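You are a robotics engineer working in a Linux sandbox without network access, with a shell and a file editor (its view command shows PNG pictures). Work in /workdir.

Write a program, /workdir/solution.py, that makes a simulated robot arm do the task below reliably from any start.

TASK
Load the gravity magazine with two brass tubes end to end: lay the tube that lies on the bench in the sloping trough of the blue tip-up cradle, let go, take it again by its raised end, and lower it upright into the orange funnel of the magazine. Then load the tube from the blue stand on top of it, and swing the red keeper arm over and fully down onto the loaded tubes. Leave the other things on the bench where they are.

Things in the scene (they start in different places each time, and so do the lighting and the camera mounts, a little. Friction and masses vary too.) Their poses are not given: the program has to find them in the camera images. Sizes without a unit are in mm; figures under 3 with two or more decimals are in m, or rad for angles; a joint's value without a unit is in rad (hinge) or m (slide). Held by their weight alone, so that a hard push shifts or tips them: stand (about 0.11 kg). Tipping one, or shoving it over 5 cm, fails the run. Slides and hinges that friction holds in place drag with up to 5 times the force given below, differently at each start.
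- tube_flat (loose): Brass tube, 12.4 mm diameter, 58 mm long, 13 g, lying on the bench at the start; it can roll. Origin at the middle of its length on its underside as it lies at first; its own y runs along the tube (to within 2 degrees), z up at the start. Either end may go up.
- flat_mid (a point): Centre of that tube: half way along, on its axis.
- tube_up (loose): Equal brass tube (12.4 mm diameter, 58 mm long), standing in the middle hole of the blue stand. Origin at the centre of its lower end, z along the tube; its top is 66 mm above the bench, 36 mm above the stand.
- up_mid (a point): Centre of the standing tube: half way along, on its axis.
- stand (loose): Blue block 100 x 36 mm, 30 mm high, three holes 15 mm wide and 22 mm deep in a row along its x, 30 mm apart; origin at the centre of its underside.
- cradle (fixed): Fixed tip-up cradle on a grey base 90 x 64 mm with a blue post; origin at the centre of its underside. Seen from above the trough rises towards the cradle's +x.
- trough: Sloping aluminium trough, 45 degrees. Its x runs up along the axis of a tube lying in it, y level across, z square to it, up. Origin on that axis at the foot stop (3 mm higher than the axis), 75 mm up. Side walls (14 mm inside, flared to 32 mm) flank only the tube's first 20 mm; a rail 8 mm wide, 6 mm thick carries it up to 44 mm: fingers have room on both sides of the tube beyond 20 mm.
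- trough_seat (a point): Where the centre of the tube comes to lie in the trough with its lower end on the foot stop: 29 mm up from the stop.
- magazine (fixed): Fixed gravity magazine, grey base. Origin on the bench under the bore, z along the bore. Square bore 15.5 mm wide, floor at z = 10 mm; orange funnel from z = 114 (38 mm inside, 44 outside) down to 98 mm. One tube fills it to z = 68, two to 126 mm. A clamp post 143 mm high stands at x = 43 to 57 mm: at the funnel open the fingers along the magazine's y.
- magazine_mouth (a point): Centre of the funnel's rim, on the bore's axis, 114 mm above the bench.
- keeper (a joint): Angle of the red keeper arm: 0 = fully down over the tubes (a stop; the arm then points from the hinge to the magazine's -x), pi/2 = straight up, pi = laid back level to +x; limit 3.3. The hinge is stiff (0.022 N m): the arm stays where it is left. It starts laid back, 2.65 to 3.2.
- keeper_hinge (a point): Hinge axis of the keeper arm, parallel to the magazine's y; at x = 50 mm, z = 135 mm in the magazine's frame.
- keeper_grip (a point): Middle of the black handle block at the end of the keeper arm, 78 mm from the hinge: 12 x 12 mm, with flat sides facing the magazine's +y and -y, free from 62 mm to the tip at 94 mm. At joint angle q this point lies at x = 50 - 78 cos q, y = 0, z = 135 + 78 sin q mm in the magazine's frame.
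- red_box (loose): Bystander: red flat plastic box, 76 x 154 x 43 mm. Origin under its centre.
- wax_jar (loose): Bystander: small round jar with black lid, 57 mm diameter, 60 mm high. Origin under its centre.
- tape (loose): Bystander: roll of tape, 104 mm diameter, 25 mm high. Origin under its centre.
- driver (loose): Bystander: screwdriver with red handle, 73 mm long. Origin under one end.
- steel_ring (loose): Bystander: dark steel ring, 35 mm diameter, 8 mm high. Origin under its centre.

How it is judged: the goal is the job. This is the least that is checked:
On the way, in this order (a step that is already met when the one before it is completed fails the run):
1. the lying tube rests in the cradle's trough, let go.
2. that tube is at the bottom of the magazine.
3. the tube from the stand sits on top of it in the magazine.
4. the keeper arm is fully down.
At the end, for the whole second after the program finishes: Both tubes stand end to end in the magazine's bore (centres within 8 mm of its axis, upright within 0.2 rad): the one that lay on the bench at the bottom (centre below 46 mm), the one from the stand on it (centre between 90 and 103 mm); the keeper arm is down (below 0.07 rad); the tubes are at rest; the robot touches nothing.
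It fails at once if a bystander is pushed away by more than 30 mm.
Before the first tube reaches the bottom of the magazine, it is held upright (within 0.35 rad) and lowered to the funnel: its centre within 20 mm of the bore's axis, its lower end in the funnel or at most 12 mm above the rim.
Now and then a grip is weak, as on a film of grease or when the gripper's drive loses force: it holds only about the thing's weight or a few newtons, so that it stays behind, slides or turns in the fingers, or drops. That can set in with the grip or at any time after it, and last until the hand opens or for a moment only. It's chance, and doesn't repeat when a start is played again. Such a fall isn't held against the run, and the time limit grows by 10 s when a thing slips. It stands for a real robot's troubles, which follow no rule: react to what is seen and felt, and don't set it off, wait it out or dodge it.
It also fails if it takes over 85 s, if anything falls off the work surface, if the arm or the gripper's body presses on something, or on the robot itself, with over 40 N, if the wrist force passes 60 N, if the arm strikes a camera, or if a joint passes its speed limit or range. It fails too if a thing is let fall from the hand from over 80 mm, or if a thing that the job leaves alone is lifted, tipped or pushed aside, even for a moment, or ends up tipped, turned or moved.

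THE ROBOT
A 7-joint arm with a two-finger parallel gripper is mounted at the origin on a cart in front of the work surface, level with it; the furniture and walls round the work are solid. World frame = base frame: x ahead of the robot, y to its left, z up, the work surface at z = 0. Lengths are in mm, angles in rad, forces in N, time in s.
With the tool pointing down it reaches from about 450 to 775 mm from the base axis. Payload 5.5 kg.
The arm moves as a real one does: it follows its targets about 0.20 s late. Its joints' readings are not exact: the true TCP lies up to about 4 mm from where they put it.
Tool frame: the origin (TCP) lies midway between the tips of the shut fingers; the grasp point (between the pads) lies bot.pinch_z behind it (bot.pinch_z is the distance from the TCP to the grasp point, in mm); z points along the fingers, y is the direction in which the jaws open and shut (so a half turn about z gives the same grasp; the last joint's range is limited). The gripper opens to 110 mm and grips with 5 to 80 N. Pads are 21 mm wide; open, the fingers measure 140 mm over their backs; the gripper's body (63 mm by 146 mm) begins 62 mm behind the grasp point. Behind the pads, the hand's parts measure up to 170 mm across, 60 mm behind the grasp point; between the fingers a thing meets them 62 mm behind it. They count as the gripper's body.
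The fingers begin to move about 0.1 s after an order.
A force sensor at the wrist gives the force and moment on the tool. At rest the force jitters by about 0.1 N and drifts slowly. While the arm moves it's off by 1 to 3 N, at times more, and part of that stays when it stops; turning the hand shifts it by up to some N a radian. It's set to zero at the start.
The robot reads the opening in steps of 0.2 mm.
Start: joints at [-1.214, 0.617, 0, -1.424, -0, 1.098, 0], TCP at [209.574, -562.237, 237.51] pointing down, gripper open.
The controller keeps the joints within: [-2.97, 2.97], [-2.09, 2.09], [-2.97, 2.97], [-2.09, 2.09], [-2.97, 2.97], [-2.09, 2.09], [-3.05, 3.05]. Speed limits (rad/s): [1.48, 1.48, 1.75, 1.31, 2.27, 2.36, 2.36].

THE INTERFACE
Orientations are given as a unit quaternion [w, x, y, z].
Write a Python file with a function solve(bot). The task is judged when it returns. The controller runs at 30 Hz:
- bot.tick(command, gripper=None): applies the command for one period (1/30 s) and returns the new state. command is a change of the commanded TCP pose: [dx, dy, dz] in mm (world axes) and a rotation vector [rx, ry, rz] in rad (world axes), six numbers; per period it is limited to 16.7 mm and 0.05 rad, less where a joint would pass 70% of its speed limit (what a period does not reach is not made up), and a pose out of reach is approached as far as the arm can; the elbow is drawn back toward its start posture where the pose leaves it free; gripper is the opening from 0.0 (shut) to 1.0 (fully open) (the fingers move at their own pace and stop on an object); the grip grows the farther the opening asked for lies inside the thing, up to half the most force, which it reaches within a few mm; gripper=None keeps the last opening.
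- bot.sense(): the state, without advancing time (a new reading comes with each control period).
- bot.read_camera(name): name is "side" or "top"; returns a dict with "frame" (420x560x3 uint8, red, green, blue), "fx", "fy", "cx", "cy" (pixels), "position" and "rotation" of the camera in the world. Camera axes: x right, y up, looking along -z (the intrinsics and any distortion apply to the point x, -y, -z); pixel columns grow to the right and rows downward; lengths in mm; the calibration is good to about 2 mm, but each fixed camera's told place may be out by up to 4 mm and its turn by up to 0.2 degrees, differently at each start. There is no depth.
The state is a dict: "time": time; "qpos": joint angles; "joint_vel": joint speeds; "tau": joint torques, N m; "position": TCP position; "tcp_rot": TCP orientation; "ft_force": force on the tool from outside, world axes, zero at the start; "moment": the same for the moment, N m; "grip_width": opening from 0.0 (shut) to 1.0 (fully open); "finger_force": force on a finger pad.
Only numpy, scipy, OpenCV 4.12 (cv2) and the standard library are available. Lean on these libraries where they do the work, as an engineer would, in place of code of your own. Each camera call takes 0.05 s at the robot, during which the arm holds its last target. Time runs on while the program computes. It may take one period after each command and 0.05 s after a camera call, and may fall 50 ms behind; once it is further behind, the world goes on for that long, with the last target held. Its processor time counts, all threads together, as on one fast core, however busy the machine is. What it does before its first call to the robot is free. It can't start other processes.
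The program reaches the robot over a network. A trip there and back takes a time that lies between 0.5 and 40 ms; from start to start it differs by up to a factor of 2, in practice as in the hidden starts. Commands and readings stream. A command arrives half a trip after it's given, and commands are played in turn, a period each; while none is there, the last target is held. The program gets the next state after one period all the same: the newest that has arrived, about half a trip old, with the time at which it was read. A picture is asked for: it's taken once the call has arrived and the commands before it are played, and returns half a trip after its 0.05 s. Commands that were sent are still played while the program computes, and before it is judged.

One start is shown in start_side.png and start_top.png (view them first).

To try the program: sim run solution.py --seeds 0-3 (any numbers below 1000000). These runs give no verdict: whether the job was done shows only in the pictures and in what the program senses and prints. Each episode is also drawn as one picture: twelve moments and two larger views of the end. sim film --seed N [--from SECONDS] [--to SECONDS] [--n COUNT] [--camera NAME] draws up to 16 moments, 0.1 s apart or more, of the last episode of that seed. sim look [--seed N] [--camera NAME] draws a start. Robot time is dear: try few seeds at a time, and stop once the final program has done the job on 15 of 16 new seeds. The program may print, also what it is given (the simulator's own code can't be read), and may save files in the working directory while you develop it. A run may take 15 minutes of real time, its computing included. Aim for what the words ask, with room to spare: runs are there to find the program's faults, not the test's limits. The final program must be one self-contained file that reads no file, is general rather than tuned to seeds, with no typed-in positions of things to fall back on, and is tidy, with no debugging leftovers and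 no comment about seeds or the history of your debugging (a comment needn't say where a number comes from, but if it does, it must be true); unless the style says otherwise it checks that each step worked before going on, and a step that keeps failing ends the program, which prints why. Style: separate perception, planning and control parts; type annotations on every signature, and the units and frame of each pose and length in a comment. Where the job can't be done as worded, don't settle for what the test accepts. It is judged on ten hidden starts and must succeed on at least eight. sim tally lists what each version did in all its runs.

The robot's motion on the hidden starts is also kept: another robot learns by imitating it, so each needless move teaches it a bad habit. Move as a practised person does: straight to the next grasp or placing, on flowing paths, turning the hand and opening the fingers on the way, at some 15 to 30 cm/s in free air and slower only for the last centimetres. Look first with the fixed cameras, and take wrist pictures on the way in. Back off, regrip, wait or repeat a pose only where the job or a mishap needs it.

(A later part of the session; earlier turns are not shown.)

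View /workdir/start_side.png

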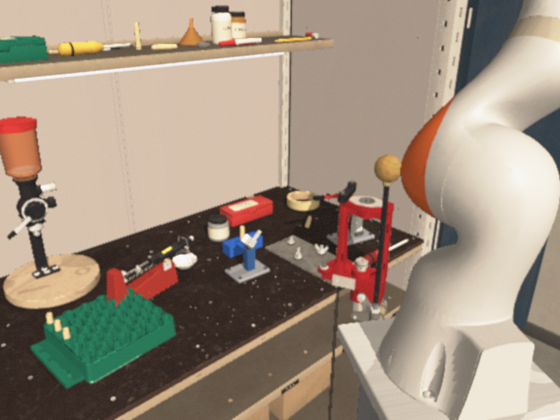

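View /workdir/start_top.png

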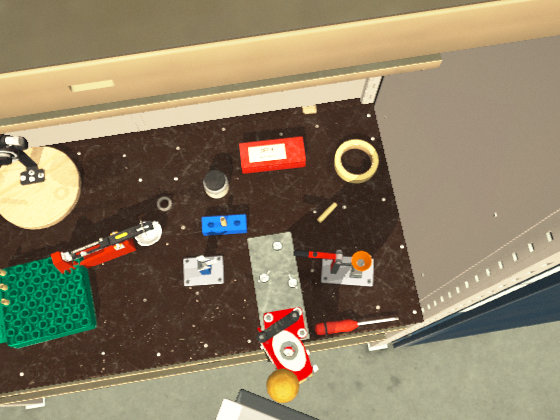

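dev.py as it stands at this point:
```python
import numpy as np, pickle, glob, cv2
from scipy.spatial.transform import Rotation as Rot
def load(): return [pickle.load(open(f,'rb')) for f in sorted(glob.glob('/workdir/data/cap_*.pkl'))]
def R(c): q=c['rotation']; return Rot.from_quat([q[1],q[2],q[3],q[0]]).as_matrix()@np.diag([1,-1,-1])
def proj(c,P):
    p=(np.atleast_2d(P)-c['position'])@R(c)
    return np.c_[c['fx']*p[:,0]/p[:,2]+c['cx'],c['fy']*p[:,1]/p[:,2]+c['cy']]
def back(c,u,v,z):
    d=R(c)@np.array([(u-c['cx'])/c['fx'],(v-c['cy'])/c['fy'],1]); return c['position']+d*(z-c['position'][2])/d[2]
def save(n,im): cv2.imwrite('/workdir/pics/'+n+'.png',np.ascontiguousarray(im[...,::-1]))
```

```bash
cd /workdir; cat > solution.py <<'E'
"""Load two brass tubes into the gravity magazine and swing the keeper down on them.

The file has four parts: perception, planning, control and the job itself.

Lengths are in mm, angles in rad, forces in N and times in s.
"World" is the robot's base frame as the top camera sees it; the arm's readings and the side
camera are brought into line with that while the job runs.
The hand frame has its origin at the TCP, z from the fingertips back to the wrist, y along the
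jaws' travel. A hand pose is [x, y, z, yaw, pitch, roll]: the TCP in the world and the hand frame's
Z-Y-X Euler angles. With pitch 0 the fingers point down; a positive pitch leans the wrist towards
the heading `yaw`.
"""
from __future__ import annotations

from dataclasses import dataclass, field, replace
from itertools import product
from typing import Any, Callable, Sequence

import cv2
import numpy as np
from scipy.ndimage import map_coordinates
from scipy.optimize import least_squares
from scipy.signal import lfilter
from scipy.spatial.transform import Rotation

Array = np.ndarray
Span = tuple[float, float]  # low and high limit along one axis, mm

UP = np.array([0.0, 0.0, 1.0])
RATE = 30.0  # control periods per second

# Sizes of the things, mm, each in its own frame.
TUBE_LENGTH, TUBE_RADIUS = 58.0, 6.2
STAND = ((-50.0, 50.0), (-18.0, 18.0), (0.0, 30.0))
STAND_HOLE_FLOOR = 8.0
CRADLE_BASE = ((-45.0, 45.0), (-32.0, 32.0), (0.0, 6.0))
TROUGH_FOOT_HEIGHT, TROUGH_SLOPE = 75.0, np.pi / 4  # the foot is over the cradle's origin
MAGAZINE_BASE = ((-40.5, 76.0), (-31.0, 31.0), (0.0, 8.0))
BORE_FLOOR, FUNNEL_THROAT, FUNNEL_RIM, FUNNEL_RADIUS = 10.0, 98.0, 114.0, 22.0
HINGE = np.array([50.0, 0.0, 135.0])  # magazine frame
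KEEPER_ARM = ((6.0, 62.0), (-6.0, 6.0), (-4.0, 4.0))  # x from the hinge along the arm
KEEPER_HANDLE = ((62.0, 94.0), (-6.0, 6.0), (-6.0, 6.0))
HANDLE_RADIUS, HANDLE_WIDTH = 78.0, 12.0

# The hand, mm, hand frame.
HAND_HOUSING = ((-25.0, 25.0), (-73.0, 73.0), (73.0, 145.5))
PAD_HALF_WIDTH, FINGER_THICKNESS, FULL_OPENING = 10.5, 15.0, 110.0
WRIST_BALLS = ((170.0, 45.0), (205.0, 55.0), (245.0, 70.0), (284.0, 86.0))  # (z, radius)


class Failure(Exception):
    """The job cannot go on."""


class Mishap(Exception):
    """A step went wrong, but can be tried again after a new look."""


# ------------------------------------------------------------------------------------------------
# Geometry
# ------------------------------------------------------------------------------------------------

def wrap(angle: float) -> float:
    """The same angle within +-pi."""
    return (angle + np.pi) % (2 * np.pi) - np.pi


def direction(yaw: float | Array, slope: float | Array = 0.0) -> Array:
    """World unit vector(s) with heading `yaw`, rising by `slope`."""
    parts = np.cos(yaw) * np.cos(slope), np.sin(yaw) * np.cos(slope), np.sin(slope)
    return np.stack(np.broadcast_arrays(*parts), axis=-1)


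def make_pose(position: Array, yaw: float, pitch: float = 0.0) -> Array:
    """Pose of a frame at `position` (mm, world)."""
    return np.r_[position, yaw, pitch, 0.0]


def shifted(pose: Array, shift: Array) -> Array:
    """`pose` moved by `shift` (mm, world)."""
    return np.r_[pose[:3] + shift, pose[3:]]


def rotation(pose: Array) -> Rotation:
    """Orientation(s) in the world of one pose or a stack of poses."""
    return Rotation.from_euler("ZYX", pose[..., 3:])


def to_world(pose: Array, points: Array) -> Array:
    """World positions (mm) of `points` given in the frame `pose`."""
    return pose[:3] + rotation(pose).apply(points)


def corners(spans: Sequence[Span]) -> Array:
    """The eight corners (mm) of a box, in the box's own frame."""
    return np.array(list(product(*spans)))


def cylinder(centre: Array, axis: Array, length: float, radius: float) -> Array:
    """Points round both rims of a cylinder (mm, world)."""
    across = np.linalg.svd(axis[None])[2][1:]
    turn = np.linspace(0.0, 2 * np.pi, 16, endpoint=False)
    ring = centre + radius * np.c_[np.cos(turn), np.sin(turn)] @ across
    return np.vstack([ring - axis * length / 2, ring + axis * length / 2])


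def finger_box(side: float, opening: float) -> tuple[Span, Span, Span]:
    """The finger on the hand's +y or -y `side`, at `opening` (mm, hand frame)."""
    inner, outer = side * opening / 2, side * (opening / 2 + FINGER_THICKNESS)
    return ((-PAD_HALF_WIDTH, PAD_HALF_WIDTH), (min(inner, outer), max(inner, outer)),
            (0.0, HAND_HOUSING[2][0]))


@dataclass(frozen=True)
class Tube:
    """Where a tube is."""
    foot: Array  # centre of its lower end (either end if it lies level), mm, world
    yaw: float  # heading and slope of its axis from the foot, world
    slope: float

    @property
    def axis(self) -> Array:
        return direction(self.yaw, self.slope)

    @property
    def normal(self) -> Array:
        return direction(self.yaw, self.slope + np.pi / 2)

    @property
    def centre(self) -> Array:
        return self.foot + self.axis * TUBE_LENGTH / 2


@dataclass(frozen=True)
class Hold:
    """How a tube sits between the pads."""
    along: float  # TCP's distance from the tube's foot along the axis, mm
    above: float  # TCP's distance from the axis along the tube's normal, mm
    angle: float  # the hand's pitch when the tube is level

    @staticmethod
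    def between(pose: Array, tube: Tube) -> Hold:
        """The hold of a hand at `pose` (world) on `tube`."""
        arm = pose[:3] - tube.foot
        return Hold(arm @ tube.axis, arm @ tube.normal, pose[4] + tube.slope)

    def hand_pose(self, tube: Tube) -> Array:
        """The hand pose (world) that brings the held tube to `tube`."""
        tcp = tube.foot + self.along * tube.axis + self.above * tube.normal
        return make_pose(tcp, tube.yaw, self.angle - tube.slope)

    def tube(self, pose: Array) -> Tube:
        """The held tube when the hand is at `pose` (world)."""
        tube = Tube(pose[:3], pose[3], self.angle - pose[4])
        return replace(tube, foot=pose[:3] - self.along * tube.axis - self.above * tube.normal)


@dataclass
class Scene:
    """Poses (mm, rad, world) of the things on the bench."""
    stand: Array
    cradle: Array
    magazine: Array
    keeper_angle: float
    bystanders: list[tuple[Array, Sequence[Span]]] = field(default_factory=list)  # pose, box

    def seated_tube(self, gap: float = 0.0) -> Tube:
        """A tube in the trough, `gap` mm up from the foot stop."""
        foot = self.cradle[:3] + TROUGH_FOOT_HEIGHT * UP
        return Tube(foot + gap * direction(self.cradle[3], TROUGH_SLOPE), self.cradle[3], TROUGH_SLOPE)

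    def standing_tube(self, yaw: float = 0.0) -> Tube:
        """The tube in the stand, for a hand with heading `yaw`."""
        return Tube(self.stand[:3] + STAND_HOLE_FLOOR * UP, yaw, np.pi / 2)

    def bore_tube(self, height: float) -> Tube:
        """An upright tube on the bore's axis, its foot `height` mm above the bench."""
        return Tube(self.magazine[:3] + height * UP, wrap(self.magazine[3] - np.pi), np.pi / 2)


def keeper_frame(magazine: Array, angle: float) -> Array:
    """Pose (world) of the frame at the hinge whose x runs along the keeper arm."""
    return make_pose(to_world(magazine, HINGE), magazine[3] + np.pi, -angle)


# ------------------------------------------------------------------------------------------------
# Perception
# ------------------------------------------------------------------------------------------------

class View:
    """A picture with its camera model and the colour measures that tell the things apart."""

    def __init__(self, shots: Sequence[dict[str, Any]], shift: Array) -> None:
        """Average `shots` of one camera; `shift` (pixels) corrects its principal point."""
        shot = shots[0]
        self.axes = Rotation.from_quat(shot["rotation"], scalar_first=True).as_matrix() * [1, -1, -1]
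        self.position = np.asarray(shot["position"], float)  # mm, world
        self.focal = np.array([shot["fx"], shot["fy"]])
        self.centre = np.array([shot["cx"], shot["cy"]]) + shift
        self.r, self.g, self.b = cv2.split(sum(s["frame"].astype(np.float32) for s in shots) / len(shots))

    def project(self, points: Array) -> Array:
        """Pixels (column, row) of world points (mm)."""
        local = (points - self.position) @ self.axes
        return local[..., :2] / local[..., 2:] * self.focal + self.centre

    def on_level(self, pixels: Array, height: float) -> Array:
        """World points (mm) at `height` that are seen at `pixels`."""
        rays = np.c_[(pixels - self.centre) / self.focal, np.ones(len(pixels))] @ self.axes.T
        return self.position + rays * (height - self.position[2]) / rays[:, 2:]

    def silhouette(self, solids: Sequence[Array]) -> Array:
        """Mask of the pixels covered by convex solids, each given by its corners (mm, world)."""
        mask = np.zeros(self.r.shape, np.uint8)
        for solid in solids:
            hull = cv2.convexHull(np.round(self.project(solid) * 16).astype(np.int32))
            cv2.fillConvexPoly(mask, hull, 1, shift=4)
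        return mask

    def brass(self) -> Array:
        """Yellowness, closed over the white highlight that runs along a tube."""
        yellow = cv2.GaussianBlur(np.minimum(self.r, self.g) - self.b, (3, 3), 0.5)
        closed = cv2.morphologyEx(yellow, cv2.MORPH_CLOSE, np.ones((5, 5), np.uint8))
        return np.where(self.g > 225, closed, yellow)

    def grey(self) -> Array:
        """Brightness of grey things, on a log scale so that shadows count for little."""
        return 60 * np.log(np.minimum(self.r, self.b) + 30)

    def blue(self) -> Array:
        return 200 * (self.b - self.r) / (self.b + self.r + 60)

    def red(self) -> Array:
        return 200 * (self.r - self.g) / (self.r + self.g + 60)

    def orange(self) -> Array:
        return self.r - self.b


def sample(image: Array, pixels: Array) -> Array:
    """Values of `image` at fractional `pixels` (column, row)."""
    return map_coordinates(image, [pixels[..., 1], pixels[..., 0]], order=1, mode="nearest")


@dataclass
class Outline:
    """A convex solid whose outline is to be found where `image` falls off."""
    view: View
    image: Array
    solid: Callable[[Array], Array]  # parameters -> corners, mm, world
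    hidden: Array | None = None  # mask of the pixels where the outline cannot be seen

    def match(self, params: Array, reach: float) -> Callable[[Array], Array]:
        """Find edges within `reach` pixels of the outline; return their misfit (pixels) as a function."""
        pixels = self.view.project(self.solid(params))
        hull = cv2.convexHull(pixels.astype(np.float32), returnPoints=False)[:, 0]
        sides = pixels[np.roll(hull, -1)] - pixels[hull]
        lengths = np.linalg.norm(sides, axis=1)
        stations = np.arange(0.5, lengths.sum())
        k = np.searchsorted(np.cumsum(lengths), stations)
        first, second = hull[k], np.roll(hull, -1)[k]
        share = (1 - (np.cumsum(lengths)[k] - stations) / lengths[k])[:, None]
        normals = sides[k, ::-1] * [1, -1] / lengths[k, None]
        points = pixels[first] * (1 - share) + pixels[second] * share

        steps = np.arange(-reach, reach + 0.01, 0.25)
        probes = points[:, None] + steps[:, None] * normals[:, None]
        fall = (sample(self.image, probes - 0.6 * normals[:, None])
                - sample(self.image, probes + 0.6 * normals[:, None]))
        steepest = fall.max(axis=1)
        weights = np.maximum(fall - 0.6 * steepest[:, None], 1e-9)
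        edges = points + normals * (weights @ steps / weights.sum(axis=1))[:, None]
        usable = steepest > 8
        if self.hidden is not None:
            usable &= sample(self.hidden.astype(np.float32), points) == 0

        def misfit(trial: Array) -> Array:
            moved = self.view.project(self.solid(trial))
            return np.sum((moved[first] * (1 - share) + moved[second] * share - edges) * normals, axis=1)[usable]
        return misfit


def fit_outlines(outlines: Sequence[Outline], guess: Sequence[float],
                 reaches: Sequence[float] = (4.0, 2.0, 1.5)) -> tuple[Array, int]:
    """Fit the solids' common parameters to the pictures; also count the edge pixels that agree."""
    params, agreeing = np.array(guess, float), 0
    for reach in reaches:
        misfits = [outline.match(params, reach) for outline in outlines]
        if sum(len(misfit(params)) for misfit in misfits) < 10:
            return params, 0
        fit = least_squares(lambda p: np.concatenate([misfit(p) for misfit in misfits]), params,
                            loss="cauchy", f_scale=reach / 4, x_scale="jac", max_nfev=6)
        params, agreeing = fit.x, int(np.sum(np.abs(fit.fun) < 0.7))
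    return params, agreeing


def find_patches(top: View, mask: Array, height: float, length: float, width: float,
                 tolerance: float) -> list[Array]:
    """Poses (world) under the patches of `mask` that measure `length` x `width` mm at `height`.

    The best match comes first; each pose's x runs along the patch.
    """
    found = []
    for contour in cv2.findContours(mask.astype(np.uint8), cv2.RETR_EXTERNAL, cv2.CHAIN_APPROX_SIMPLE)[0]:
        if cv2.contourArea(contour) < 30:
            continue
        (x, y), (a, b), turn = cv2.minAreaRect(top.on_level(contour[:, 0], height)[:, :2].astype(np.float32))
        error = np.hypot(max(a, b) - length, min(a, b) - width)
        if error < tolerance and over_bench(np.array([x, y, 0.0])):
            found.append((error, make_pose(np.array([x, y, 0.0]), np.radians(turn if a > b else turn + 90))))
    return [pose for _, pose in sorted(found, key=lambda item: item[0])]


def level_pose(params: Array) -> Array:
    """Pose (world) on the bench from [x, y, yaw]."""
    return make_pose(np.r_[params[:2], 0.0], params[2])


def fit_box(view: View, image: Array, spans: Sequence[Span], guess: Array, name: str) -> Array:
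    """Pose (world) of a box that stands on the bench near the pose `guess`."""
    outline = Outline(view, image, lambda p: to_world(level_pose(p), corners(spans)))
    params, agreeing = fit_outlines([outline], guess[[0, 1, 3]])
    if agreeing < 50:
        raise Failure(f"the {name} does not match its picture")
    return level_pose(params)


def find_stand(top: View) -> Array:
    """Pose (world) of the blue stand."""
    blue = top.blue()
    for guess in find_patches(top, blue > 25, 22.0, 100.0, 40.0, 20.0):
        return fit_box(top, blue, STAND, guess, "stand")
    raise Failure("the stand is not to be seen")


def find_cradle(top: View) -> Array:
    """Pose (world) of the cradle: a grey plate whose blue post stands towards its +x."""
    blue = top.blue() > 25
    plate = cv2.morphologyEx((top.b > 78).astype(np.uint8), cv2.MORPH_CLOSE, np.ones((3, 3), np.uint8))
    rows, columns = np.nonzero(blue)
    blue_points = top.on_level(np.c_[columns, rows], 35.0)  # half way up the post
    for guess in find_patches(top, cv2.morphologyEx(plate, cv2.MORPH_OPEN, np.ones((5, 5), np.uint8)),
                              6.0, 90.0, 64.0, 20.0):
        post = blue_points[np.linalg.norm(blue_points[:, :2] - guess[:2], axis=1) < 35]
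        if len(post) > 10:
            if (post.mean(axis=0) - guess[:3]) @ direction(guess[3]) < 0:
                guess[3] += np.pi
            guess[3] = wrap(guess[3])
            return fit_box(top, top.grey(), CRADLE_BASE, guess, "cradle")
    raise Failure("the cradle is not to be seen")


def find_magazine(top: View) -> Array:
    """Pose (world) of the magazine: its place from the funnel's rim, its heading from its base."""
    orange = top.orange()
    rims = find_patches(top, (orange > 110) & (top.g - top.b > 50) & (top.b < 0.3 * top.r),
                        FUNNEL_RIM, 42.0, 42.0, 9.0)
    if not rims:
        raise Failure("the funnel is not to be seen")
    rim = Outline(top, orange, lambda p: cylinder(np.r_[p, FUNNEL_RIM], UP, 0.1, FUNNEL_RADIUS))
    bore, _ = fit_outlines([rim], rims[0][:2], (2.0, 1.5))

    # The laid-back keeper shows roughly where the magazine's +x is.
    rows, columns = np.nonzero(top.red() > 95)
    arms = top.on_level(np.c_[columns, rows], HINGE[2] + 5)[:, :2] - bore
    arms = arms[np.abs(np.linalg.norm(arms, axis=1) - 82) < 20]
    if len(arms) < 20:
        raise Failure("the keeper is not to be seen")
    x, y = np.median(arms, axis=0)
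    base = Outline(top, top.grey(), lambda p: to_world(level_pose(p), corners(MAGAZINE_BASE)))
    params, agreeing = fit_outlines([base], [*bore, np.arctan2(y, x)], (3.0, 2.0, 1.5))
    if agreeing < 60:
        raise Failure("the magazine does not match its picture")
    return level_pose(np.r_[bore, params[2]])


def find_keeper(top: View, side: View, magazine: Array) -> float:
    """The keeper's angle."""
    def part(spans: Sequence[Span], angle: float) -> Array:
        return to_world(keeper_frame(magazine, angle), corners(spans))

    red = top.red()
    is_red = np.clip((red - 80) / 20, -1, 1)
    angles = np.arange(0.0, 3.31, 0.1)
    scores = [is_red[top.silhouette([part(KEEPER_ARM, a)]) > top.silhouette([part(KEEPER_HANDLE, a)])].sum()
              for a in angles]
    angle = float(angles[np.argmax(scores)])
    if angle < 2.2:  # further over, the side camera cannot tell it from the press in front of it
        return angle
    outlines = [Outline(view, image, lambda p: part(KEEPER_ARM, p[0]))
                for view, image in ((top, red), (side, side.red()))]
    return float(fit_outlines(outlines, [angle])[0][0])


def find_lying_tube(top: View) -> Tube | None:
    """The tube that lies on the bench, if one is to be seen."""
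    brass = top.brass()
    contrast = cv2.morphologyEx(brass, cv2.MORPH_TOPHAT, np.ones((13, 13), np.uint8))
    outline = Outline(top, brass, lambda p: cylinder(np.r_[p[:2], TUBE_RADIUS], direction(p[2]),
                                                     TUBE_LENGTH, TUBE_RADIUS))
    mask = (contrast > 26) & (brass > 36) & (top.red() < 35)
    for guess in find_patches(top, mask, TUBE_RADIUS, TUBE_LENGTH, 2 * TUBE_RADIUS, 10.0):
        params, agreeing = fit_outlines([outline], guess[[0, 1, 3]], (2.0, 1.5))
        if agreeing > 35:
            foot = np.r_[params[:2], TUBE_RADIUS] - direction(params[2]) * TUBE_LENGTH / 2
            return Tube(foot, params[2], 0.0)
    return None


def find_bystanders(top: View) -> list[tuple[Array, Sequence[Span]]]:
    """Pose (world) and bounding box (mm) of the red box and the tape, which stand near the tube."""
    boxes = find_patches(top, top.red() > 70, 35.0, 154.0, 80.0, 25.0)
    rolls = find_patches(top, top.brass() > 45, 20.0, 104.0, 104.0, 15.0)
    return ([(pose, ((-79.0, 79.0), (-41.0, 41.0), (0.0, 43.0))) for pose in boxes]
            + [(np.r_[pose[:3], turn, 0.0, 0.0], ((-52.0, 52.0), (-24.0, 24.0), (0.0, 25.0)))
               for pose in rolls for turn in np.arange(4) * np.pi / 4])


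def find_hand_shift(top: View, pose: Array, opening: float) -> Array | None:
    """How far (mm, world, level) the hand is seen from `pose`, or None if it is not seen well."""
    parts = [HAND_HOUSING, finger_box(1.0, opening), finger_box(-1.0, opening)]
    solids = [to_world(pose, corners(part)) for part in parts]
    back = rotation(pose).apply(UP)
    wrist = [cylinder(pose[:3] + z * back, back, radius, radius) for z, radius in WRIST_BALLS]
    between = to_world(pose, corners((parts[1][0], (-opening / 2, opening / 2), parts[1][2])))
    grey, outlines = top.grey(), []
    for k, solid in enumerate(solids):
        others = wrist + ([solids[0], between] if k else solids[1:])
        hidden = cv2.dilate(top.silhouette(others), np.ones((5, 5), np.uint8))
        outlines.append(Outline(top, grey, lambda p, s=solid: s + np.r_[p, 0.0], hidden))
    shift, agreeing = fit_outlines(outlines, [0.0, 0.0], (5.0, 3.0, 1.5))
    print("DBG hand shift", shift.round(2), agreeing)
    return np.r_[shift, 0.0] if agreeing > 60 and np.linalg.norm(shift) < 14 else None


def brass_evidence(view: View, before: View | None, pose: Array | None = None, opening: float = 0.0) -> Array:
    """Per pixel: +1 for brass that was not in the picture `before`, -1 for none, 0 if it cannot tell.

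    A hand at `pose` (world) with its fingers `opening` mm apart hides what is behind it.
    """
    brass = view.brass()
    usual = np.full_like(brass, 18.0) if before is None else np.maximum(before.brass(), 12.0)
    evidence = np.clip((brass - np.minimum(usual, 30.0) - 11) / 10, -1, 1)
    evidence[(usual > 35) & (evidence > 0)] = 0
    if pose is not None:
        near = np.sign((view.position - pose[:3]) @ direction(pose[3] + np.pi / 2))
        front = [to_world(pose, corners(part)) for part in (HAND_HOUSING, finger_box(near, opening))]
        evidence[cv2.dilate(view.silhouette(front), np.ones((3, 3), np.uint8)) > 0] = 0
    return cv2.GaussianBlur(evidence, (5, 5), 0.9)


def tube_scores(view: View, evidence: Array, feet: Array, axes: Array) -> Array:
    """Mean evidence along tubes with the given feet (mm, world) and axes."""
    sight = feet - view.position
    cosine = np.abs(np.sum(sight * axes, axis=-1)) / np.linalg.norm(sight, axis=-1)
    overhang = np.minimum(TUBE_RADIUS * cosine / np.sqrt(1.001 - cosine ** 2), 10.0)[..., None]  # of the end faces
    ends = view.project(feet - overhang * axes), view.project(feet + (TUBE_LENGTH + overhang) * axes)
    shares = (np.arange(20)[:, None] + 0.5) / 20
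    return sample(evidence, ends[0][..., None, :] * (1 - shares) + ends[1][..., None, :] * shares).mean(axis=-1)


def find_hold(sightings: Sequence[tuple[View, Array]], pose: Array, expected: Hold) -> Hold:
    """How the tube sits in a hand at `pose` (world): as `expected`, unless it is seen to have slipped."""
    along, above, angle = (grid.ravel() for grid in np.meshgrid(
        expected.along + np.arange(-16, 21, 2.0), np.arange(-12, 13, 2.0),
        expected.angle + np.radians(np.arange(-60, 101, 4.0))))
    axes, normals = direction(pose[3], angle - pose[4]), direction(pose[3], angle - pose[4] + np.pi / 2)
    feet = pose[:3] - along[:, None] * axes - above[:, None] * normals
    scores = sum(tube_scores(view, evidence, feet, axes) for view, evidence in sightings)
    moved = np.linalg.norm(feet - expected.tube(pose).foot, axis=1)  # mm
    turned = np.abs(angle - expected.angle)
    best = np.argmax(scores - 0.001 * moved - 0.05 * turned)
    unchanged = scores[(moved < 4) & (turned < 0.08)].max()
    print("DBG hold", expected, Hold(along[best], above[best], angle[best]), round(scores[best], 2), round(unchanged, 2))
    if scores[best] < max(unchanged + 0.08, 0.15):
        return expected
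    return Hold(along[best], above[best], angle[best])


class Eyes:
    """The two fixed cameras and what they saw at the start."""

    def __init__(self, bot: Any) -> None:
        self.bot = bot
        self.shifts = {"top": np.zeros(2), "side": np.zeros(2)}  # pixels
        self.first = {name: self.view(name) for name in self.shifts}

    def view(self, name: str) -> View:
        return View([self.bot.read_camera(name)], self.shifts[name])

    def survey(self) -> tuple[Scene, Tube]:
        """The scene and the lying tube at the start; aligns the side camera with the top camera."""
        top, side = self.first["top"], self.first["side"]
        cradle, magazine, tube = find_cradle(top), find_magazine(top), find_lying_tube(top)
        if tube is None:
            raise Failure("the lying tube is not to be seen")
        base = to_world(cradle, corners(CRADLE_BASE))
        outline = Outline(side, side.grey(), lambda p: base + side.axes[:, :2] @ p)
        shift, _ = fit_outlines([outline], [0.0, 0.0], (6.0, 3.0, 1.5))
        self.shifts["side"] = side.project(cradle[:3] + side.axes[:, :2] @ shift) - side.project(cradle[:3])
        side.centre += self.shifts["side"]
        keeper_angle = find_keeper(top, side, magazine)
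        return Scene(find_stand(top), cradle, magazine, keeper_angle, find_bystanders(top)), tube

    def held(self, views: dict[str, View], pose: Array, expected: Hold) -> Hold:
        """How the tube sits in the hand at `pose` (world)."""
        return find_hold([(view, brass_evidence(view, self.first[name], pose, 2 * TUBE_RADIUS))
                          for name, view in views.items()], pose, expected)

    def seated(self, side: View, scene: Scene) -> Tube | None:
        """The tube in the trough, if it is there."""
        tubes = [scene.seated_tube(gap) for gap in np.arange(0.0, 15.0, 2.0)]
        scores = tube_scores(side, brass_evidence(side, self.first["side"]),
                             np.array([tube.foot for tube in tubes]), tubes[0].axis)
        print("DBG seated", scores.round(2))
        if scores.max() < 0.0:
            return None
        return tubes[0] if scores[0] > scores.max() - 0.12 else tubes[int(np.argmax(scores))]

    def standing(self, side: View, scene: Scene) -> bool:
        """Whether the stand holds its tube."""
        upper_part = scene.standing_tube().foot + np.linspace(38.0, 54.0, 5)[:, None] * UP
        pixels = side.project(upper_part)[None] + np.array([[[-2, 0]], [[0, 0]], [[2, 0]]])
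        print("DBG standing", sample(brass_evidence(side, None), pixels).mean(axis=1).max())
        return bool(sample(brass_evidence(side, None), pixels).mean(axis=1).max() > 0.2)

    def loaded(self, top: View, scene: Scene, count: int) -> bool:
        """Whether the end of the `count`-th tube shows in the magazine."""
        return True


# ------------------------------------------------------------------------------------------------
# Planning
# ------------------------------------------------------------------------------------------------

# The fixed furniture as boxes (mm) in the bench frame: at the robot's base, x into the bench.
BENCH = make_pose(np.zeros(3), np.radians(29.0))
BENCH_TOP = ((300.0, 850.0), (-389.0, 330.0))  # the part within the job's reach
FURNITURE = (
    ((292.0, 1000.0), (-1200.0, -389.0), (-500.0, 1500.0)),  # side wall and locker
    ((674.0, 900.0), (-389.0, 1000.0), (462.0, 600.0)),  # shelf
    ((200.0, 375.0), (-140.0, -20.0), (0.0, 228.0)),  # press
    ((185.0, 243.0), (-90.0, -32.0), (0.0, 328.0)),  # its lever
    ((512.0, 536.0), (-108.0, -84.0), (0.0, 16.0)),  # bolts of its plate
    ((438.0, 468.0), (-71.0, -41.0), (0.0, 32.0)),
    ((417.0, 447.0), (-133.0, -103.0), (0.0, 32.0)),
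    ((520.0, 615.0), (135.0, 400.0), (0.0, 110.0)),  # scale
)
# TCP positions (mm, bench frame) on the way round the wall's corner, close to the base.
ROUND_THE_CORNER = ((145.0, -389.0, 320.0), (189.0, -283.0, 340.0), (295.0, -239.0, 322.0))

TRAVEL, NEAR, APPROACH, CREEP = 280.0, 150.0, 50.0, 10.0  # TCP speeds, mm/s
TURN_RATE = 1.2  # rad/s
BLEND = np.hanning(13)[1:-1] / np.hanning(13).sum()  # rounds a path's corners over 11 periods
MARGIN = 16.0  # wanted clearance, mm
OPEN = 34.0  # opening round a tube or the handle, mm
LEAN = np.radians(20.0)  # of the hand at the magazine, away from the wall
END_HOLD = Hold(TUBE_LENGTH - 13.0, 0.0, np.pi / 2 - LEAN)  # by the raised end

Leg = tuple[Array, float]  # hand pose (world) to move to, and speed (mm/s)


def over_bench(point: Array) -> bool:
    """Whether a world point (mm) is over the bench."""
    local = rotation(BENCH).inv().apply(point)
    return all(low < value < high for value, (low, high) in zip(local, BENCH_TOP))


def leg_times(start: Array, legs: Sequence[Leg]) -> Array:
    """When (s) the start and each leg's end are reached."""
    steps = np.diff([start] + [pose for pose, _ in legs], axis=0)
    travel = np.linalg.norm(steps[:, :3], axis=1) / [speed for _, speed in legs]
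    turn = np.linalg.norm(steps[:, 3:], axis=1) / TURN_RATE
    return np.r_[0.0, np.cumsum(np.maximum(travel, turn) + 1e-6)]


def trajectory(start: Array, legs: Sequence[Leg]) -> Array:
    """Hand poses (world), one per period, that flow from `start` through the legs."""
    times = leg_times(start, legs)
    ticks = np.arange(1 - len(BLEND), times[-1] * RATE + len(BLEND)) / RATE
    poses = np.array([start] + [pose for pose, _ in legs])
    return np.transpose([np.convolve(np.interp(ticks, times, column), BLEND, "valid") for column in poses.T])


def hand_balls(opening: float, hold: Hold | None = None) -> Array:
    """The wrist, the hand and a held tube as balls [x, y, z, radius] (mm, hand frame)."""
    def fill(spans: Sequence[Span], radius: float) -> Array:
        lines = [np.linspace(low + radius, high - radius, int((high - low - 2 * radius) / radius) + 2)
                 for low, high in spans]
        return np.array([(*point, radius) for point in product(*lines)])

    reach = opening / 2 + 30.0  # of the fingers' carriages
    balls = [fill(((-30.0, 30.0), (-76.0, 76.0), (71.0, 148.0)), 16.0),
             fill(((-16.0, 16.0), (-reach, reach), (60.0, 84.0)), 11.0),
             fill(finger_box(1.0, opening), 7.0), fill(finger_box(-1.0, opening), 7.0),
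             np.array([(0.0, 0.0, z, radius) for z, radius in WRIST_BALLS])]
    if hold is not None:
        tube = hold.tube(np.zeros(6))
        balls.append(np.array([(*(tube.foot + s * tube.axis), 8.0) for s in np.linspace(3, TUBE_LENGTH - 3, 7)]))
    return np.vstack(balls)


class Planner:
    """Finds grasps and paths that keep clear of the furniture and the things."""

    def __init__(self, scene: Scene) -> None:
        self.scene = scene

    def obstacles(self) -> list[tuple[Array, Sequence[Span]]]:
        """Boxes (mm), each with the pose (world) of its frame."""
        scene = self.scene
        return [(BENCH, spans) for spans in FURNITURE] + scene.bystanders + [
            (scene.stand, STAND), (scene.stand, ((-7.0, 7.0), (-7.0, 7.0), (0.0, 66.0))),
            (scene.cradle, CRADLE_BASE), (scene.cradle, ((-16.0, 38.0), (-19.0, 19.0), (0.0, 104.0))),
            (scene.magazine, MAGAZINE_BASE), (scene.magazine, ((-22.0, 43.0), (-22.0, 22.0), (0.0, FUNNEL_RIM))),
            (scene.magazine, ((43.0, 57.0), (-15.0, 15.0), (0.0, 143.0))),
            (keeper_frame(scene.magazine, scene.keeper_angle), ((0.0, 94.0), (-6.0, 6.0), (-9.0, 9.0)))]

    def gauge(self, balls: Array) -> Callable[[Array], Array]:
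        """A function from hand poses (world) to the least clearance (mm) of `balls` at each."""
        frames, spans = (np.array(column) for column in zip(*self.obstacles()))
        axes = rotation(frames).as_matrix()
        middles = np.einsum("bi,bij->bj", frames[:, :3], axes) + spans.mean(axis=2)
        middles, halves = middles.T.astype(np.float32), (np.diff(spans)[..., 0].T / 2).astype(np.float32)
        axes = axes.transpose(2, 0, 1).astype(np.float32)  # box axis, box, world axis
        bound = np.linalg.norm(balls[:, :3], axis=1).max()

        def clearance(poses: Array) -> Array:
            points = rotation(poses).as_matrix() @ balls[:, :3].T + poses[:, :3, None]
            points = points.transpose(1, 0, 2).reshape(3, -1).astype(np.float32)
            squares = sum(np.maximum(np.abs(axes[k] @ points - middles[k, :, None]) - halves[k, :, None], 0) ** 2
                          for k in range(3))
            return (np.sqrt(squares.min(axis=0)).reshape(len(poses), -1) - balls[:, 3]).min(axis=1)
        return clearance

    def route(self, start: Array, lead: list[Leg], tail: list[Leg], balls: Array) -> list[Leg]:
        """The shortest clear way from the `lead` legs, which begin at `start`, to the `tail` legs."""
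        clearance = self.gauge(balls)
        first, last = (lead[-1][0] if lead else start), tail[0][0]
        inward = -direction(BENCH[3])  # out from under the shelf
        ways: list[list[Leg]] = [[]]
        for shares, rise, pull in product(((0.3,), (0.5,), (0.7,), (0.25, 0.75), (0.0, 0.6), (0.4, 1.0)),
                                          (0.0, 25.0, 50.0, 80.0, 120.0, 160.0), (0.0, 40.0, 90.0)):
            if rise or pull:
                ways.append([(shifted(first + share * (last - first), rise * UP + pull * inward), TRAVEL)
                             for share in shares])
        ways.sort(key=lambda way: np.linalg.norm(
            np.diff([first] + [pose for pose, _ in way] + [last], axis=0)[:, :3], axis=1).sum())

        wanted = min(MARGIN, clearance(np.array([first, last])).min() - 3.0)
        best, best_gap = [], -np.inf
        for way in ways:
            legs = lead + way + tail
            ticks = leg_times(start, legs) * RATE + len(BLEND) / 2 + 2.5
            followed = start + lfilter([0.28], [1.0, -0.72], trajectory(start, legs) - start, axis=0)  # arm's lag
            poses = followed[int(ticks[len(lead)]):int(ticks[len(lead) + len(way) + 1]) + 1]
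            gap = clearance(poses[::6]).min()
            if gap > best_gap:
                gap = clearance(poses[::2]).min()
            if gap > best_gap:
                best, best_gap = legs, gap
            if gap >= wanted:
                break
        if best_gap < min(5.0, wanted):
            raise Failure("there is no clear way for the hand")
        return best

    def bench_grasp(self, tube: Tube, depth: float) -> tuple[Array, Tube, float]:
        """The best grasp of a lying tube, with the fingers' lowest corner `depth` mm below its axis.

        Returns the hand pose (world), the tube as the pads will have squared it, and the opening (mm).
        """
        options = []
        for flip, pitch, skew, along in product((0.0, np.pi), np.radians((0, 12, 24, -12)),
                                                np.radians((0, 15, -15, 30, -30)), (38.0, 46.0, 31.0)):
            middle = tube.centre + (along - TUBE_LENGTH / 2) * direction(tube.yaw + flip)
            bearing = np.arctan2(middle[1], middle[0])
            yaw = bearing + wrap(tube.yaw + flip + skew - bearing)
            if abs(yaw - bearing) > 2.7:  # range of the last joint
                continue
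            above = PAD_HALF_WIDTH * abs(np.sin(pitch)) - depth
            effort = (abs(yaw - self.scene.cradle[3]) + 2.5 * abs(pitch) + 4.0 * abs(skew)
                      + 0.05 * abs(along - 38.0))
            options.append((effort, make_pose(middle + above * UP, yaw, pitch),
                            Tube(middle - along * direction(yaw), yaw, 0.0), OPEN + 20.0 * abs(skew)))
        options.sort(key=lambda option: option[0])

        gauges = {opening: self.gauge(hand_balls(opening)) for opening in {option[3] for option in options}}
        best, best_cost, best_gap = options[0], np.inf, 0.0
        for option in options:
            effort, pose, _, opening = option
            if effort >= best_cost:
                break
            gap = gauges[opening](np.array([shifted(pose, rise * UP) for rise in (0.0, 25.0, 55.0)])).min()
            cost = effort + 0.4 * max(MARGIN + 4.0 - gap, 0.0)
            if cost < best_cost:
                best, best_cost, best_gap = option, cost, gap
        if best_gap < 3.0:
            raise Failure("the tube lies where the hand cannot reach it")
        return best[1:]

    def handle_pose(self, angle: float) -> Array:
        """Hand pose (world) that holds the keeper's handle at `angle`, near the fingertips."""
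        handle = to_world(keeper_frame(self.scene.magazine, angle), np.array([HANDLE_RADIUS, 0.0, 0.0]))
        pose = make_pose(handle, wrap(self.scene.magazine[3] - np.pi), -LEAN)
        return shifted(pose, -9.0 * rotation(pose).apply(UP))


def corner_legs(yaw: float) -> list[Leg]:
    """The way round the wall's corner to the front of the bench, with the hand heading `yaw`."""
    return [(make_pose(to_world(BENCH, np.array(point)), yaw), TRAVEL) for point in ROUND_THE_CORNER]


# ------------------------------------------------------------------------------------------------
# Control
# ------------------------------------------------------------------------------------------------

JOINT_AXES = np.array([(0, 0, 1), (0, 1, 0), (0, 0, 1), (0, -1, 0), (0, 0, 1), (0, 1, 0), (0, 0, 1)], float)
LINK_LENGTHS = (360.0, 0.0, 420.0, 0.0, 400.0, 0.0, 284.0)  # from each joint to the next or the TCP, mm
JOINT_SPEEDS = 0.6 * np.array([1.48, 1.48, 1.75, 1.31, 2.27, 2.36, 2.36])  # below where commands are cut
TOOL_TO_HAND = Rotation.from_euler("y", np.pi)
TOUCH = 4.0  # rise of force that counts as a contact, N


def jacobian(joints: Array) -> Array:
    """TCP velocity (mm/s) and turning rate (rad/s) in the world per unit of each joint's speed."""
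    frame, point, points, axes = np.eye(3), np.zeros(3), [], []
    turns = Rotation.from_rotvec(JOINT_AXES * joints[:, None]).as_matrix()
    for axis, turn, length in zip(JOINT_AXES, turns, LINK_LENGTHS):
        points.append(point)
        axes.append(frame @ axis)
        frame = frame @ turn
        point = point + length * frame[:, 2]
    return np.vstack([np.cross(axes, point - np.array(points)).T, np.transpose(axes)])


def twist(start: Array, end: Array) -> Array:
    """Shift (mm) and rotation vector (rad), in world axes, from one pose to another."""
    return np.r_[end[:3] - start[:3], (rotation(end) * rotation(start).inv()).as_rotvec()]


class Arm:
    """Moves the hand through world poses and keeps track of what it feels."""

    def __init__(self, bot: Any) -> None:
        self.bot = bot
        self.state = bot.sense()
        self.offset = np.zeros(3)  # from the TCP's reading to its place in the world, mm
        self.target = np.zeros(6)  # commanded hand pose, world
        self.target = self.pose
        self.opening = self.jaw_target = FULL_OPENING  # commanded now and finally, mm
        self.idle_force = np.zeros(3)  # the force sensor's slowly changing error, N, world

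    @property
    def pose(self) -> Array:
        """Measured hand pose, world."""
        hand = Rotation.from_quat(self.state["tcp_rot"], scalar_first=True) * TOOL_TO_HAND
        yaw, pitch, roll = hand.as_euler("ZYX")
        return np.r_[self.state["position"] + self.offset, self.target[3] + wrap(yaw - self.target[3]), pitch, roll]

    @property
    def width(self) -> float:
        """Measured opening, mm."""
        return self.state["grip_width"] * FULL_OPENING

    @property
    def force(self) -> Array:
        """Force on the hand from outside, N, world."""
        return self.state["ft_force"] - self.idle_force

    def gripping(self) -> bool:
        """Whether the closed fingers are kept apart by a tube or the handle."""
        return self.width > max(self.opening + 0.3, 8.0) and self.width < 16.0

    def touching(self) -> bool:
        return bool(np.linalg.norm(self.force) > TOUCH)

    def step(self, pose: Array, nudge: Array = np.zeros(3), learn: bool = True) -> None:
        """Command `pose` (world) for one period.

        `nudge` (mm, world) is a felt correction of where the world is; it moves the hand as well.
        With `learn`, slow changes of force are put down to the sensor.
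        """
        command = twist(self.target, pose) + np.r_[nudge, np.zeros(3)]
        self.opening += np.clip(self.jaw_target - self.opening, -3.0, 3.0)
        self.state = self.bot.tick(command, self.opening / FULL_OPENING)
        self.target, self.offset = pose.copy(), self.offset - nudge
        if learn and not self.touching():
            self.idle_force = self.idle_force + 0.1 * self.force

    def wait(self, seconds: float) -> None:
        for _ in range(round(seconds * RATE)):
            self.step(self.target)

    def settle(self) -> None:
        """Let the arm catch up with its commands."""
        for _ in range(15):
            if np.abs(twist(self.pose, self.target) * [1, 1, 1, 150, 150, 150]).max() < 0.8:
                return
            self.step(self.target)
        self.target = self.pose  # the controller has cut some commands short

    def relocate(self, shift: Array) -> None:
        """Take note that the hand is `shift` (mm, world) from where it was thought to be."""
        self.offset, self.target = self.offset + shift, shifted(self.target, shift)

    def move(self, legs: Sequence[Leg], stop: Callable[[], bool] = lambda: False,
             give: Callable[[], Array] | None = None) -> bool:
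        """Flow through the legs; return True if `stop` ended the move early.

        `give` tells how far (mm, world) to give way in each period.
        """
        poses = trajectory(self.target, legs)
        progress, last = 0.0, len(poses) - 1
        while progress < last:
            k = int(progress)
            rates = np.linalg.pinv(jacobian(self.state["qpos"])) @ twist(poses[k], poses[k + 1]) * RATE
            progress = min(progress + 1 / max(1.0, np.max(np.abs(rates) / JOINT_SPEEDS)), last)
            k = min(int(progress), last - 1)
            pose = poses[k] + (progress - k) * (poses[k + 1] - poses[k])
            self.step(pose, give() if give else np.zeros(3), learn=give is None)
            if stop():
                return True
        return False

    def feel(self, legs: Sequence[Leg], reach: float, stop: Callable[[], bool] = lambda: False) -> Array | None:
        """Move, but halt at a contact in the last `reach` mm; return its force (N, world), if any."""
        def felt() -> bool:
            if np.linalg.norm(self.pose[:3] - legs[-1][0][:3]) > reach:
                self.idle_force = self.idle_force + 0.2 * self.force
                return False
            return self.touching()

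        if not self.move(legs, lambda: felt() or stop()):
            for _ in range(4):  # the arm is still on its way
                self.step(self.target)
                if felt():
                    break
        if not felt():
            return None
        self.step(shifted(self.pose, 0.7 * self.force / np.linalg.norm(self.force)))
        forces = []
        for _ in range(4):
            self.step(self.target, learn=False)
            forces.append(self.force)
        return max(forces, key=np.linalg.norm)

    def give_way(self, axes: Array) -> Array:
        """A shift (mm, world) that eases the force along the unit vectors `axes` (rows, world)."""
        load = axes @ self.force
        return np.clip(0.012 * np.sign(load) * np.maximum(np.abs(load) - 2.0, 0.0), -0.3, 0.3) @ axes

    def close(self, opening: float) -> bool:
        """Close to `opening` (mm), centring on a thing that cannot give way; True if it is gripped."""
        jaws = rotation(self.target).apply([[0.0, 1.0, 0.0]])
        for _ in range(60):
            if self.opening <= opening:
                break
            pushing = abs((jaws @ self.force)[0]) > 6.0
            if not pushing:
                self.jaw_target = max(opening, self.opening - np.clip(0.45 * abs(self.opening - 13.0), 0.9, 3.0))
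            self.step(self.target, 2 * self.give_way(jaws), learn=False)
        for _ in range(4):
            self.step(self.target, self.give_way(jaws), learn=False)
        return self.gripping()

    def release(self, opening: float = OPEN) -> None:
        """Open to `opening` (mm); returns once the pads are clear of what they held."""
        self.jaw_target = opening
        for _ in range(20):
            self.step(self.target)
            if self.width > 16.0:
                return


# ------------------------------------------------------------------------------------------------
# The job
# ------------------------------------------------------------------------------------------------

TUBE_GRIP = 6.0  # opening asked for round a tube, mm
HANDLE_GRIP = 10.5  # light, so that the handle can turn between the pads, mm
ATTEMPTS = 4


class Job:
    """The steps of the task, each with its check."""

    def __init__(self, bot: Any) -> None:
        self.eyes = Eyes(bot)
        self.scene, self.first_tube = self.eyes.survey()
        self.planner = Planner(self.scene)
        self.arm = Arm(bot)
        self.lead = corner_legs(self.arm.target[3])  # how the next move has to begin
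        self.retries = 0

    def run(self) -> None:
        self.load(1, "bench", self.first_tube)
        self.load(2, "stand", self.scene.standing_tube())
        self.close_keeper()
        self.arm.move(self.lead)
        self.arm.settle()

    # Moving about

    def way_to(self, tail: list[Leg], hold: Hold | None = None) -> list[Leg]:
        """Legs from where the hand is, by the pending departure, through `tail`."""
        lead, self.lead = self.lead, []
        balls = hand_balls(2 * TUBE_RADIUS, hold) if hold else hand_balls(self.arm.jaw_target)
        return self.planner.route(self.arm.target, lead, tail, balls)

    def leave(self, rise: float, speed: float = NEAR) -> None:
        """Have the next move begin by going `rise` mm straight up."""
        self.lead = [(shifted(self.arm.target, rise * UP), speed)]

    def dropped(self) -> bool:
        return not self.arm.gripping()

    def carry(self, pose: Array, hold: Hold) -> None:
        """Carry the tube to the hand pose `pose` (world) and come to rest there."""
        if not self.arm.move(self.way_to([(pose, TRAVEL)], hold), self.dropped):
            self.arm.settle()
        if self.dropped():
            raise Mishap("the tube slipped out of the hand")

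    def grip_tube(self, rise: float) -> None:
        """Grip the tube between the fingers; it is to be lifted by `rise` mm."""
        gripped = self.arm.close(TUBE_GRIP)
        self.leave(rise)
        if not gripped:
            raise Mishap("the fingers missed the tube")

    def stand_back(self) -> None:
        """Take the arm out of the top camera's view of the bench."""
        self.arm.release()
        legs = corner_legs(BENCH[3] - np.pi / 2)
        self.arm.move(self.way_to([legs[2], legs[1]]))
        self.arm.settle()
        self.lead = [legs[2]]

    # The tubes

    def load(self, count: int, place: str, tube: Tube) -> None:
        """Bring a tube from `place` into the magazine as its `count`-th."""
        for self.retries in range(ATTEMPTS):
            try:
                if place == "bench":
                    self.lay_in_trough(*self.take_from_bench(tube))
                hold = self.take_from_stand() if place == "stand" else self.take_from_trough()
                while not self.put_in_magazine(hold, count):
                    hold = self.take_from_trough()
                return
            except Mishap as mishap:
                print(f"tube {count}: {mishap}")
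                place, tube = self.search(count)
                if place == "magazine":
                    return
        raise Failure(f"tube {count} is not loaded after {ATTEMPTS} attempts")

    def search(self, count: int) -> tuple[str, Tube]:
        """Where the `count`-th tube has got to."""
        self.arm.release()
        for stood_back in (False, True):
            if stood_back:
                self.stand_back()
            side = self.eyes.view("side")
            if count == 2 and self.eyes.standing(side, self.scene):
                return "stand", self.scene.standing_tube()
            if tube := self.eyes.seated(side, self.scene):
                return "trough", tube
        previous = None
        for _ in range(12):
            top = self.eyes.view("top")
            tube = find_lying_tube(top)
            if tube is None and self.eyes.loaded(top, self.scene, count):
                return "magazine", self.scene.bore_tube(BORE_FLOOR)
            if tube and previous and np.linalg.norm(tube.centre - previous.centre) < 1.0:  # no longer rolling
                self.scene.stand = find_stand(top)
                return "bench", tube
            previous = tube
            self.arm.wait(0.3)
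        raise Failure(f"tube {count} is not to be seen at rest anywhere")

    def take_from_bench(self, tube: Tube) -> tuple[Hold, Array]:
        """Pick up a lying tube; return the hold and the way (world) the tube's axis lay."""
        arm = self.arm
        pose, squared, arm.jaw_target = self.planner.bench_grasp(tube, 3.7 + min(self.retries, 2))
        slow = 16.0 if self.retries else 4.0  # a dropped tube may lie on a plate, mm
        arm.feel(self.way_to([(shifted(pose, 55 * UP), TRAVEL), (shifted(pose, (slow + 12) * UP), NEAR),
                              (shifted(pose, slow * UP), APPROACH), (pose, 0.65 * CREEP)]), slow + 4)
        hold = replace(Hold.between(arm.target, squared), above=pose[2] - TUBE_RADIUS)
        self.grip_tube(55.0)
        return hold, squared.axis

    def lay_in_trough(self, hold: Hold, lay: Array = np.zeros(3)) -> None:
        """Lay the held tube in the trough and let go.

        `lay` is the world direction in which an error of the hand's place shifted the grasp along the tube.
        """
        arm, seat = self.arm, self.scene.seated_tube(gap=6.0)
        over = replace(seat, foot=seat.foot + 22 * seat.axis + 36 * seat.normal)
        for _ in range(2):
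            hold = replace(hold, angle=min(hold.angle, END_HOLD.angle + 0.1))  # the rest turns as it is laid
            self.carry(hold.hand_pose(over), hold)
            views = {name: self.eyes.view(name) for name in ("top", "side")}
            shift = find_hand_shift(views["top"], arm.pose, arm.width)
            if shift is not None:
                arm.relocate(shift)
                hold, lay = replace(hold, along=hold.along + shift @ lay), np.zeros(3)
            hold, expected = self.eyes.held(views, arm.pose, hold), hold
            if abs(hold.angle - expected.angle) < 0.15:
                break
            print("the tube has turned in the fingers")

        pose = replace(hold, angle=arm.target[4] + TROUGH_SLOPE).hand_pose(seat)
        pose = shifted(pose, 0.5 * seat.normal + max(27.0 - hold.along, 0.0) * seat.axis)  # pads clear of the walls
        across = direction(seat.yaw + np.pi / 2)
        legs = [(shifted(pose, 18 * seat.normal + 3 * seat.axis), NEAR),
                (shifted(pose, 7 * seat.normal), APPROACH), (pose, CREEP)]
        for _ in range(5):
            force = arm.feel(legs, 20.0, self.dropped)
            print("DBG lay", force, (arm.pose[:3] - pose[:3]) @ seat.normal)
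            if force is None or (arm.pose[:3] - pose[:3]) @ seat.normal < 4.0:
                break
            if abs(force @ across) > 0.3 * np.linalg.norm(force):  # on a side wall's flare
                arm.step(arm.target, np.sign(force @ across) * across)
            else:  # on top of the foot stop
                pose = shifted(pose, 3.0 * seat.axis)
            legs = [(pose, CREEP)]
        arm.release()
        self.lead = [(shifted(arm.target, 6 * seat.normal), APPROACH)]

    def take_from_trough(self) -> Hold:
        """Take the tube in the trough by its raised end."""
        arm, tube = self.arm, self.scene.seated_tube()
        pose = END_HOLD.hand_pose(tube)
        if np.linalg.norm(arm.target[:3] - pose[:3]) < 35:  # the open fingers turn round the tube's end
            halfway = shifted((arm.target + pose) / 2, 14 * tube.axis + 4 * tube.normal)
            legs, self.lead = [(halfway, NEAR), (pose, NEAR)], []
        else:
            legs = self.way_to([(shifted(pose, 45 * UP), TRAVEL), (pose, NEAR)])
        arm.move(legs)
        arm.settle()
        tube = self.eyes.seated(self.eyes.view("side"), self.scene)
        if tube is None:
            self.leave(45.0)
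            raise Mishap("the tube is not in the trough")
        shift = find_hand_shift(self.eyes.view("top"), arm.pose, arm.width)
        if shift is not None:
            arm.relocate(shift)
        if np.linalg.norm(END_HOLD.hand_pose(tube)[:3] - arm.target[:3]) > 2.5:
            arm.move([(END_HOLD.hand_pose(tube), APPROACH)])
        self.grip_tube(40.0)
        return Hold.between(arm.pose, tube)

    def take_from_stand(self) -> Hold:
        """Take the standing tube by its top, the hand leaning along the bench to clear the shelf."""
        arm, tube = self.arm, self.scene.standing_tube(BENCH[3] - np.pi / 2 + 0.15)
        pose = END_HOLD.hand_pose(tube)
        arm.jaw_target = OPEN
        arm.move(self.way_to([(shifted(pose, 36 * UP), TRAVEL), (shifted(pose, 10 * UP), NEAR), (pose, APPROACH)]))
        if not self.eyes.loaded(self.eyes.view("top"), self.scene, 1):
            raise Failure("the first tube is not at the bottom of the magazine")
        self.grip_tube(42.0)
        return Hold.between(arm.pose, tube)

    def put_in_magazine(self, hold: Hold, count: int) -> bool:
        """Lower the held tube into the bore and let go; if it is held too badly, lay it in the trough."""
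        arm, scene = self.arm, self.scene
        self.carry(hold.hand_pose(scene.bore_tube(FUNNEL_RIM + 50)), hold)
        hold = self.eyes.held({"side": self.eyes.view("side")}, arm.pose, hold)
        if abs(hold.angle - END_HOLD.angle) > 0.25 or hold.along < 39.0:
            print("the tube has slipped in the fingers")
            self.lay_in_trough(hold)
            return False

        # The fingers stop just above the rim, and the tube just above what it will stand on.
        fingers = FUNNEL_RIM + 3.5 + PAD_HALF_WIDTH * abs(np.cos(hold.angle))
        lowest = max(fingers - hold.along, BORE_FLOOR + (count - 1) * TUBE_LENGTH + 3.5)

        def at(height: float) -> Array:
            return hold.hand_pose(scene.bore_tube(height))

        legs = [(at(FUNNEL_RIM + 10), NEAR), (at(FUNNEL_THROAT + 7), APPROACH)]
        for _ in range(12):
            height = hold.tube(arm.target).foot[2]
            if height > FUNNEL_THROAT - 3:
                legs.append((at(FUNNEL_THROAT - 3), 1.2 * CREEP))
            force = arm.feel(legs + [(at(lowest), 2.5 * CREEP)], FUNNEL_RIM - lowest, self.dropped)
            height = hold.tube(arm.pose).foot[2]
            print("DBG insert", force, height)
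            if force is None or height < lowest + 4.0:
                break
            arm.step(arm.target, 1.3 * np.r_[force[:2], 0.0] / max(np.linalg.norm(force[:2]), 1.0))
            legs = []
        else:
            raise Failure("the tube jams in the funnel")
        lost = self.dropped()
        arm.release()
        self.leave(30.0)
        if lost:
            raise Mishap("the tube slipped out of the hand over the funnel")
        return True

    # The keeper

    def close_keeper(self) -> None:
        for attempt in range(ATTEMPTS):
            if self.swing_keeper(check_tubes=attempt == 0):
                return
            print("the keeper was not felt to reach its stop")
            self.stand_back()
            self.scene.keeper_angle = find_keeper(self.eyes.view("top"), self.eyes.view("side"), self.scene.magazine)
        raise Failure(f"the keeper is not down after {ATTEMPTS} attempts")

    def swing_keeper(self, check_tubes: bool) -> bool:
        """Swing the keeper over by its handle; True if it was felt to come down on its stop."""
        arm, scene, pose_at = self.arm, self.scene, self.planner.handle_pose
        pose = pose_at(scene.keeper_angle)
        arm.jaw_target = OPEN
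        arm.move(self.way_to([(shifted(pose, 42 * UP), TRAVEL), (pose, NEAR)]))
        if check_tubes and not self.eyes.loaded(self.eyes.view("top"), scene, 2):
            raise Failure("the second tube does not stand on the first")
        arm.settle()
        down = False
        if arm.close(HANDLE_GRIP):
            jaws = direction(pose[3] + np.pi / 2)

            def give() -> Array:
                spoke = arm.pose[:3] - (pose_at(0.0)[:3] + pose_at(np.pi)[:3]) / 2
                return arm.give_way(np.array([jaws, spoke / np.linalg.norm(spoke)]))

            last = min(0.25, scene.keeper_angle)
            arc = [(pose_at(angle), NEAR) for angle in np.linspace(scene.keeper_angle, last, 16)[1:]]
            if not arm.move(arc + [(pose_at(0.08), APPROACH)], self.dropped, give):
                arm.idle_force = arm.state["ft_force"]
                force = arm.feel([(pose_at(-0.09), CREEP)], 25.0, self.dropped)
                print("DBG keeper", force, arm.pose[2] - pose_at(0.0)[2])
                down = force is not None and force[2] > TOUCH and arm.pose[2] - pose_at(0.0)[2] < 5.0
        arm.release()
        self.leave(45.0)
        return down


def solve(bot: Any) -> None:
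    try:
        Job(bot).run()
    except Failure as failure:
        print(f"stopped: {failure}")
    else:
        print("both tubes are loaded and the keeper is down")
E
cat > off.py <<'E'
from dev import load,save
from solution import *
import time
np.set_printoptions(precision=2,suppress=True,linewidth=200)
class B:
    def __init__(s,d):s.d=d
    def read_camera(s,n):return s.d[n][0]
T=[];S=[]
for i,d in enumerate(load()):
    t=time.process_time();e=Eyes(B(d))
    try: sc,tb=e.survey()
    except Failure as f: print(i,f);continue
    print(i,f'{time.process_time()-t:.2f}',sc.stand[[0,1,3]],sc.cradle[[0,1,3]],sc.magazine[[0,1,3]],round(sc.keeper_angle,2),tb.centre[:2],round(tb.yaw,2),len(sc.bystanders),e.shifts['side'])
    S.append((sc,tb))
    row=[]
    for n in('top','side'):
        v=e.first[n];u0,v0=(v.project(to_world(sc.magazine,np.array([75,0,120.])))-[40,22]).astype(int);k=4
        im=cv2.resize(d[n][0]['frame'][v0:v0+44,u0:u0+80],None,fx=k,fy=k,interpolation=cv2.INTER_CUBIC)
        for s in [to_world(keeper_frame(sc.magazine,sc.keeper_angle),corners(KEEPER_HANDLE)),to_world(keeper_frame(sc.magazine,sc.keeper_angle),corners(KEEPER_ARM))]:
            cv2.polylines(im,[cv2.convexHull((((v.project(s)-[u0,v0]+.5)*k-.5)).round().astype('i4'))],True,(0,255,255))
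        row.append(im)
    T.append(np.hstack(row))
while len(T)%3:T.append(T[0]*0)
save('c',np.vstack([np.hstack(T[i:i+3]) for i in range(0,len(T),3)]))
import pickle;pickle.dump(S,open('data/scenes.pkl','wb'))
E
OMP_NUM_THREADS=1 python3 off.py
```

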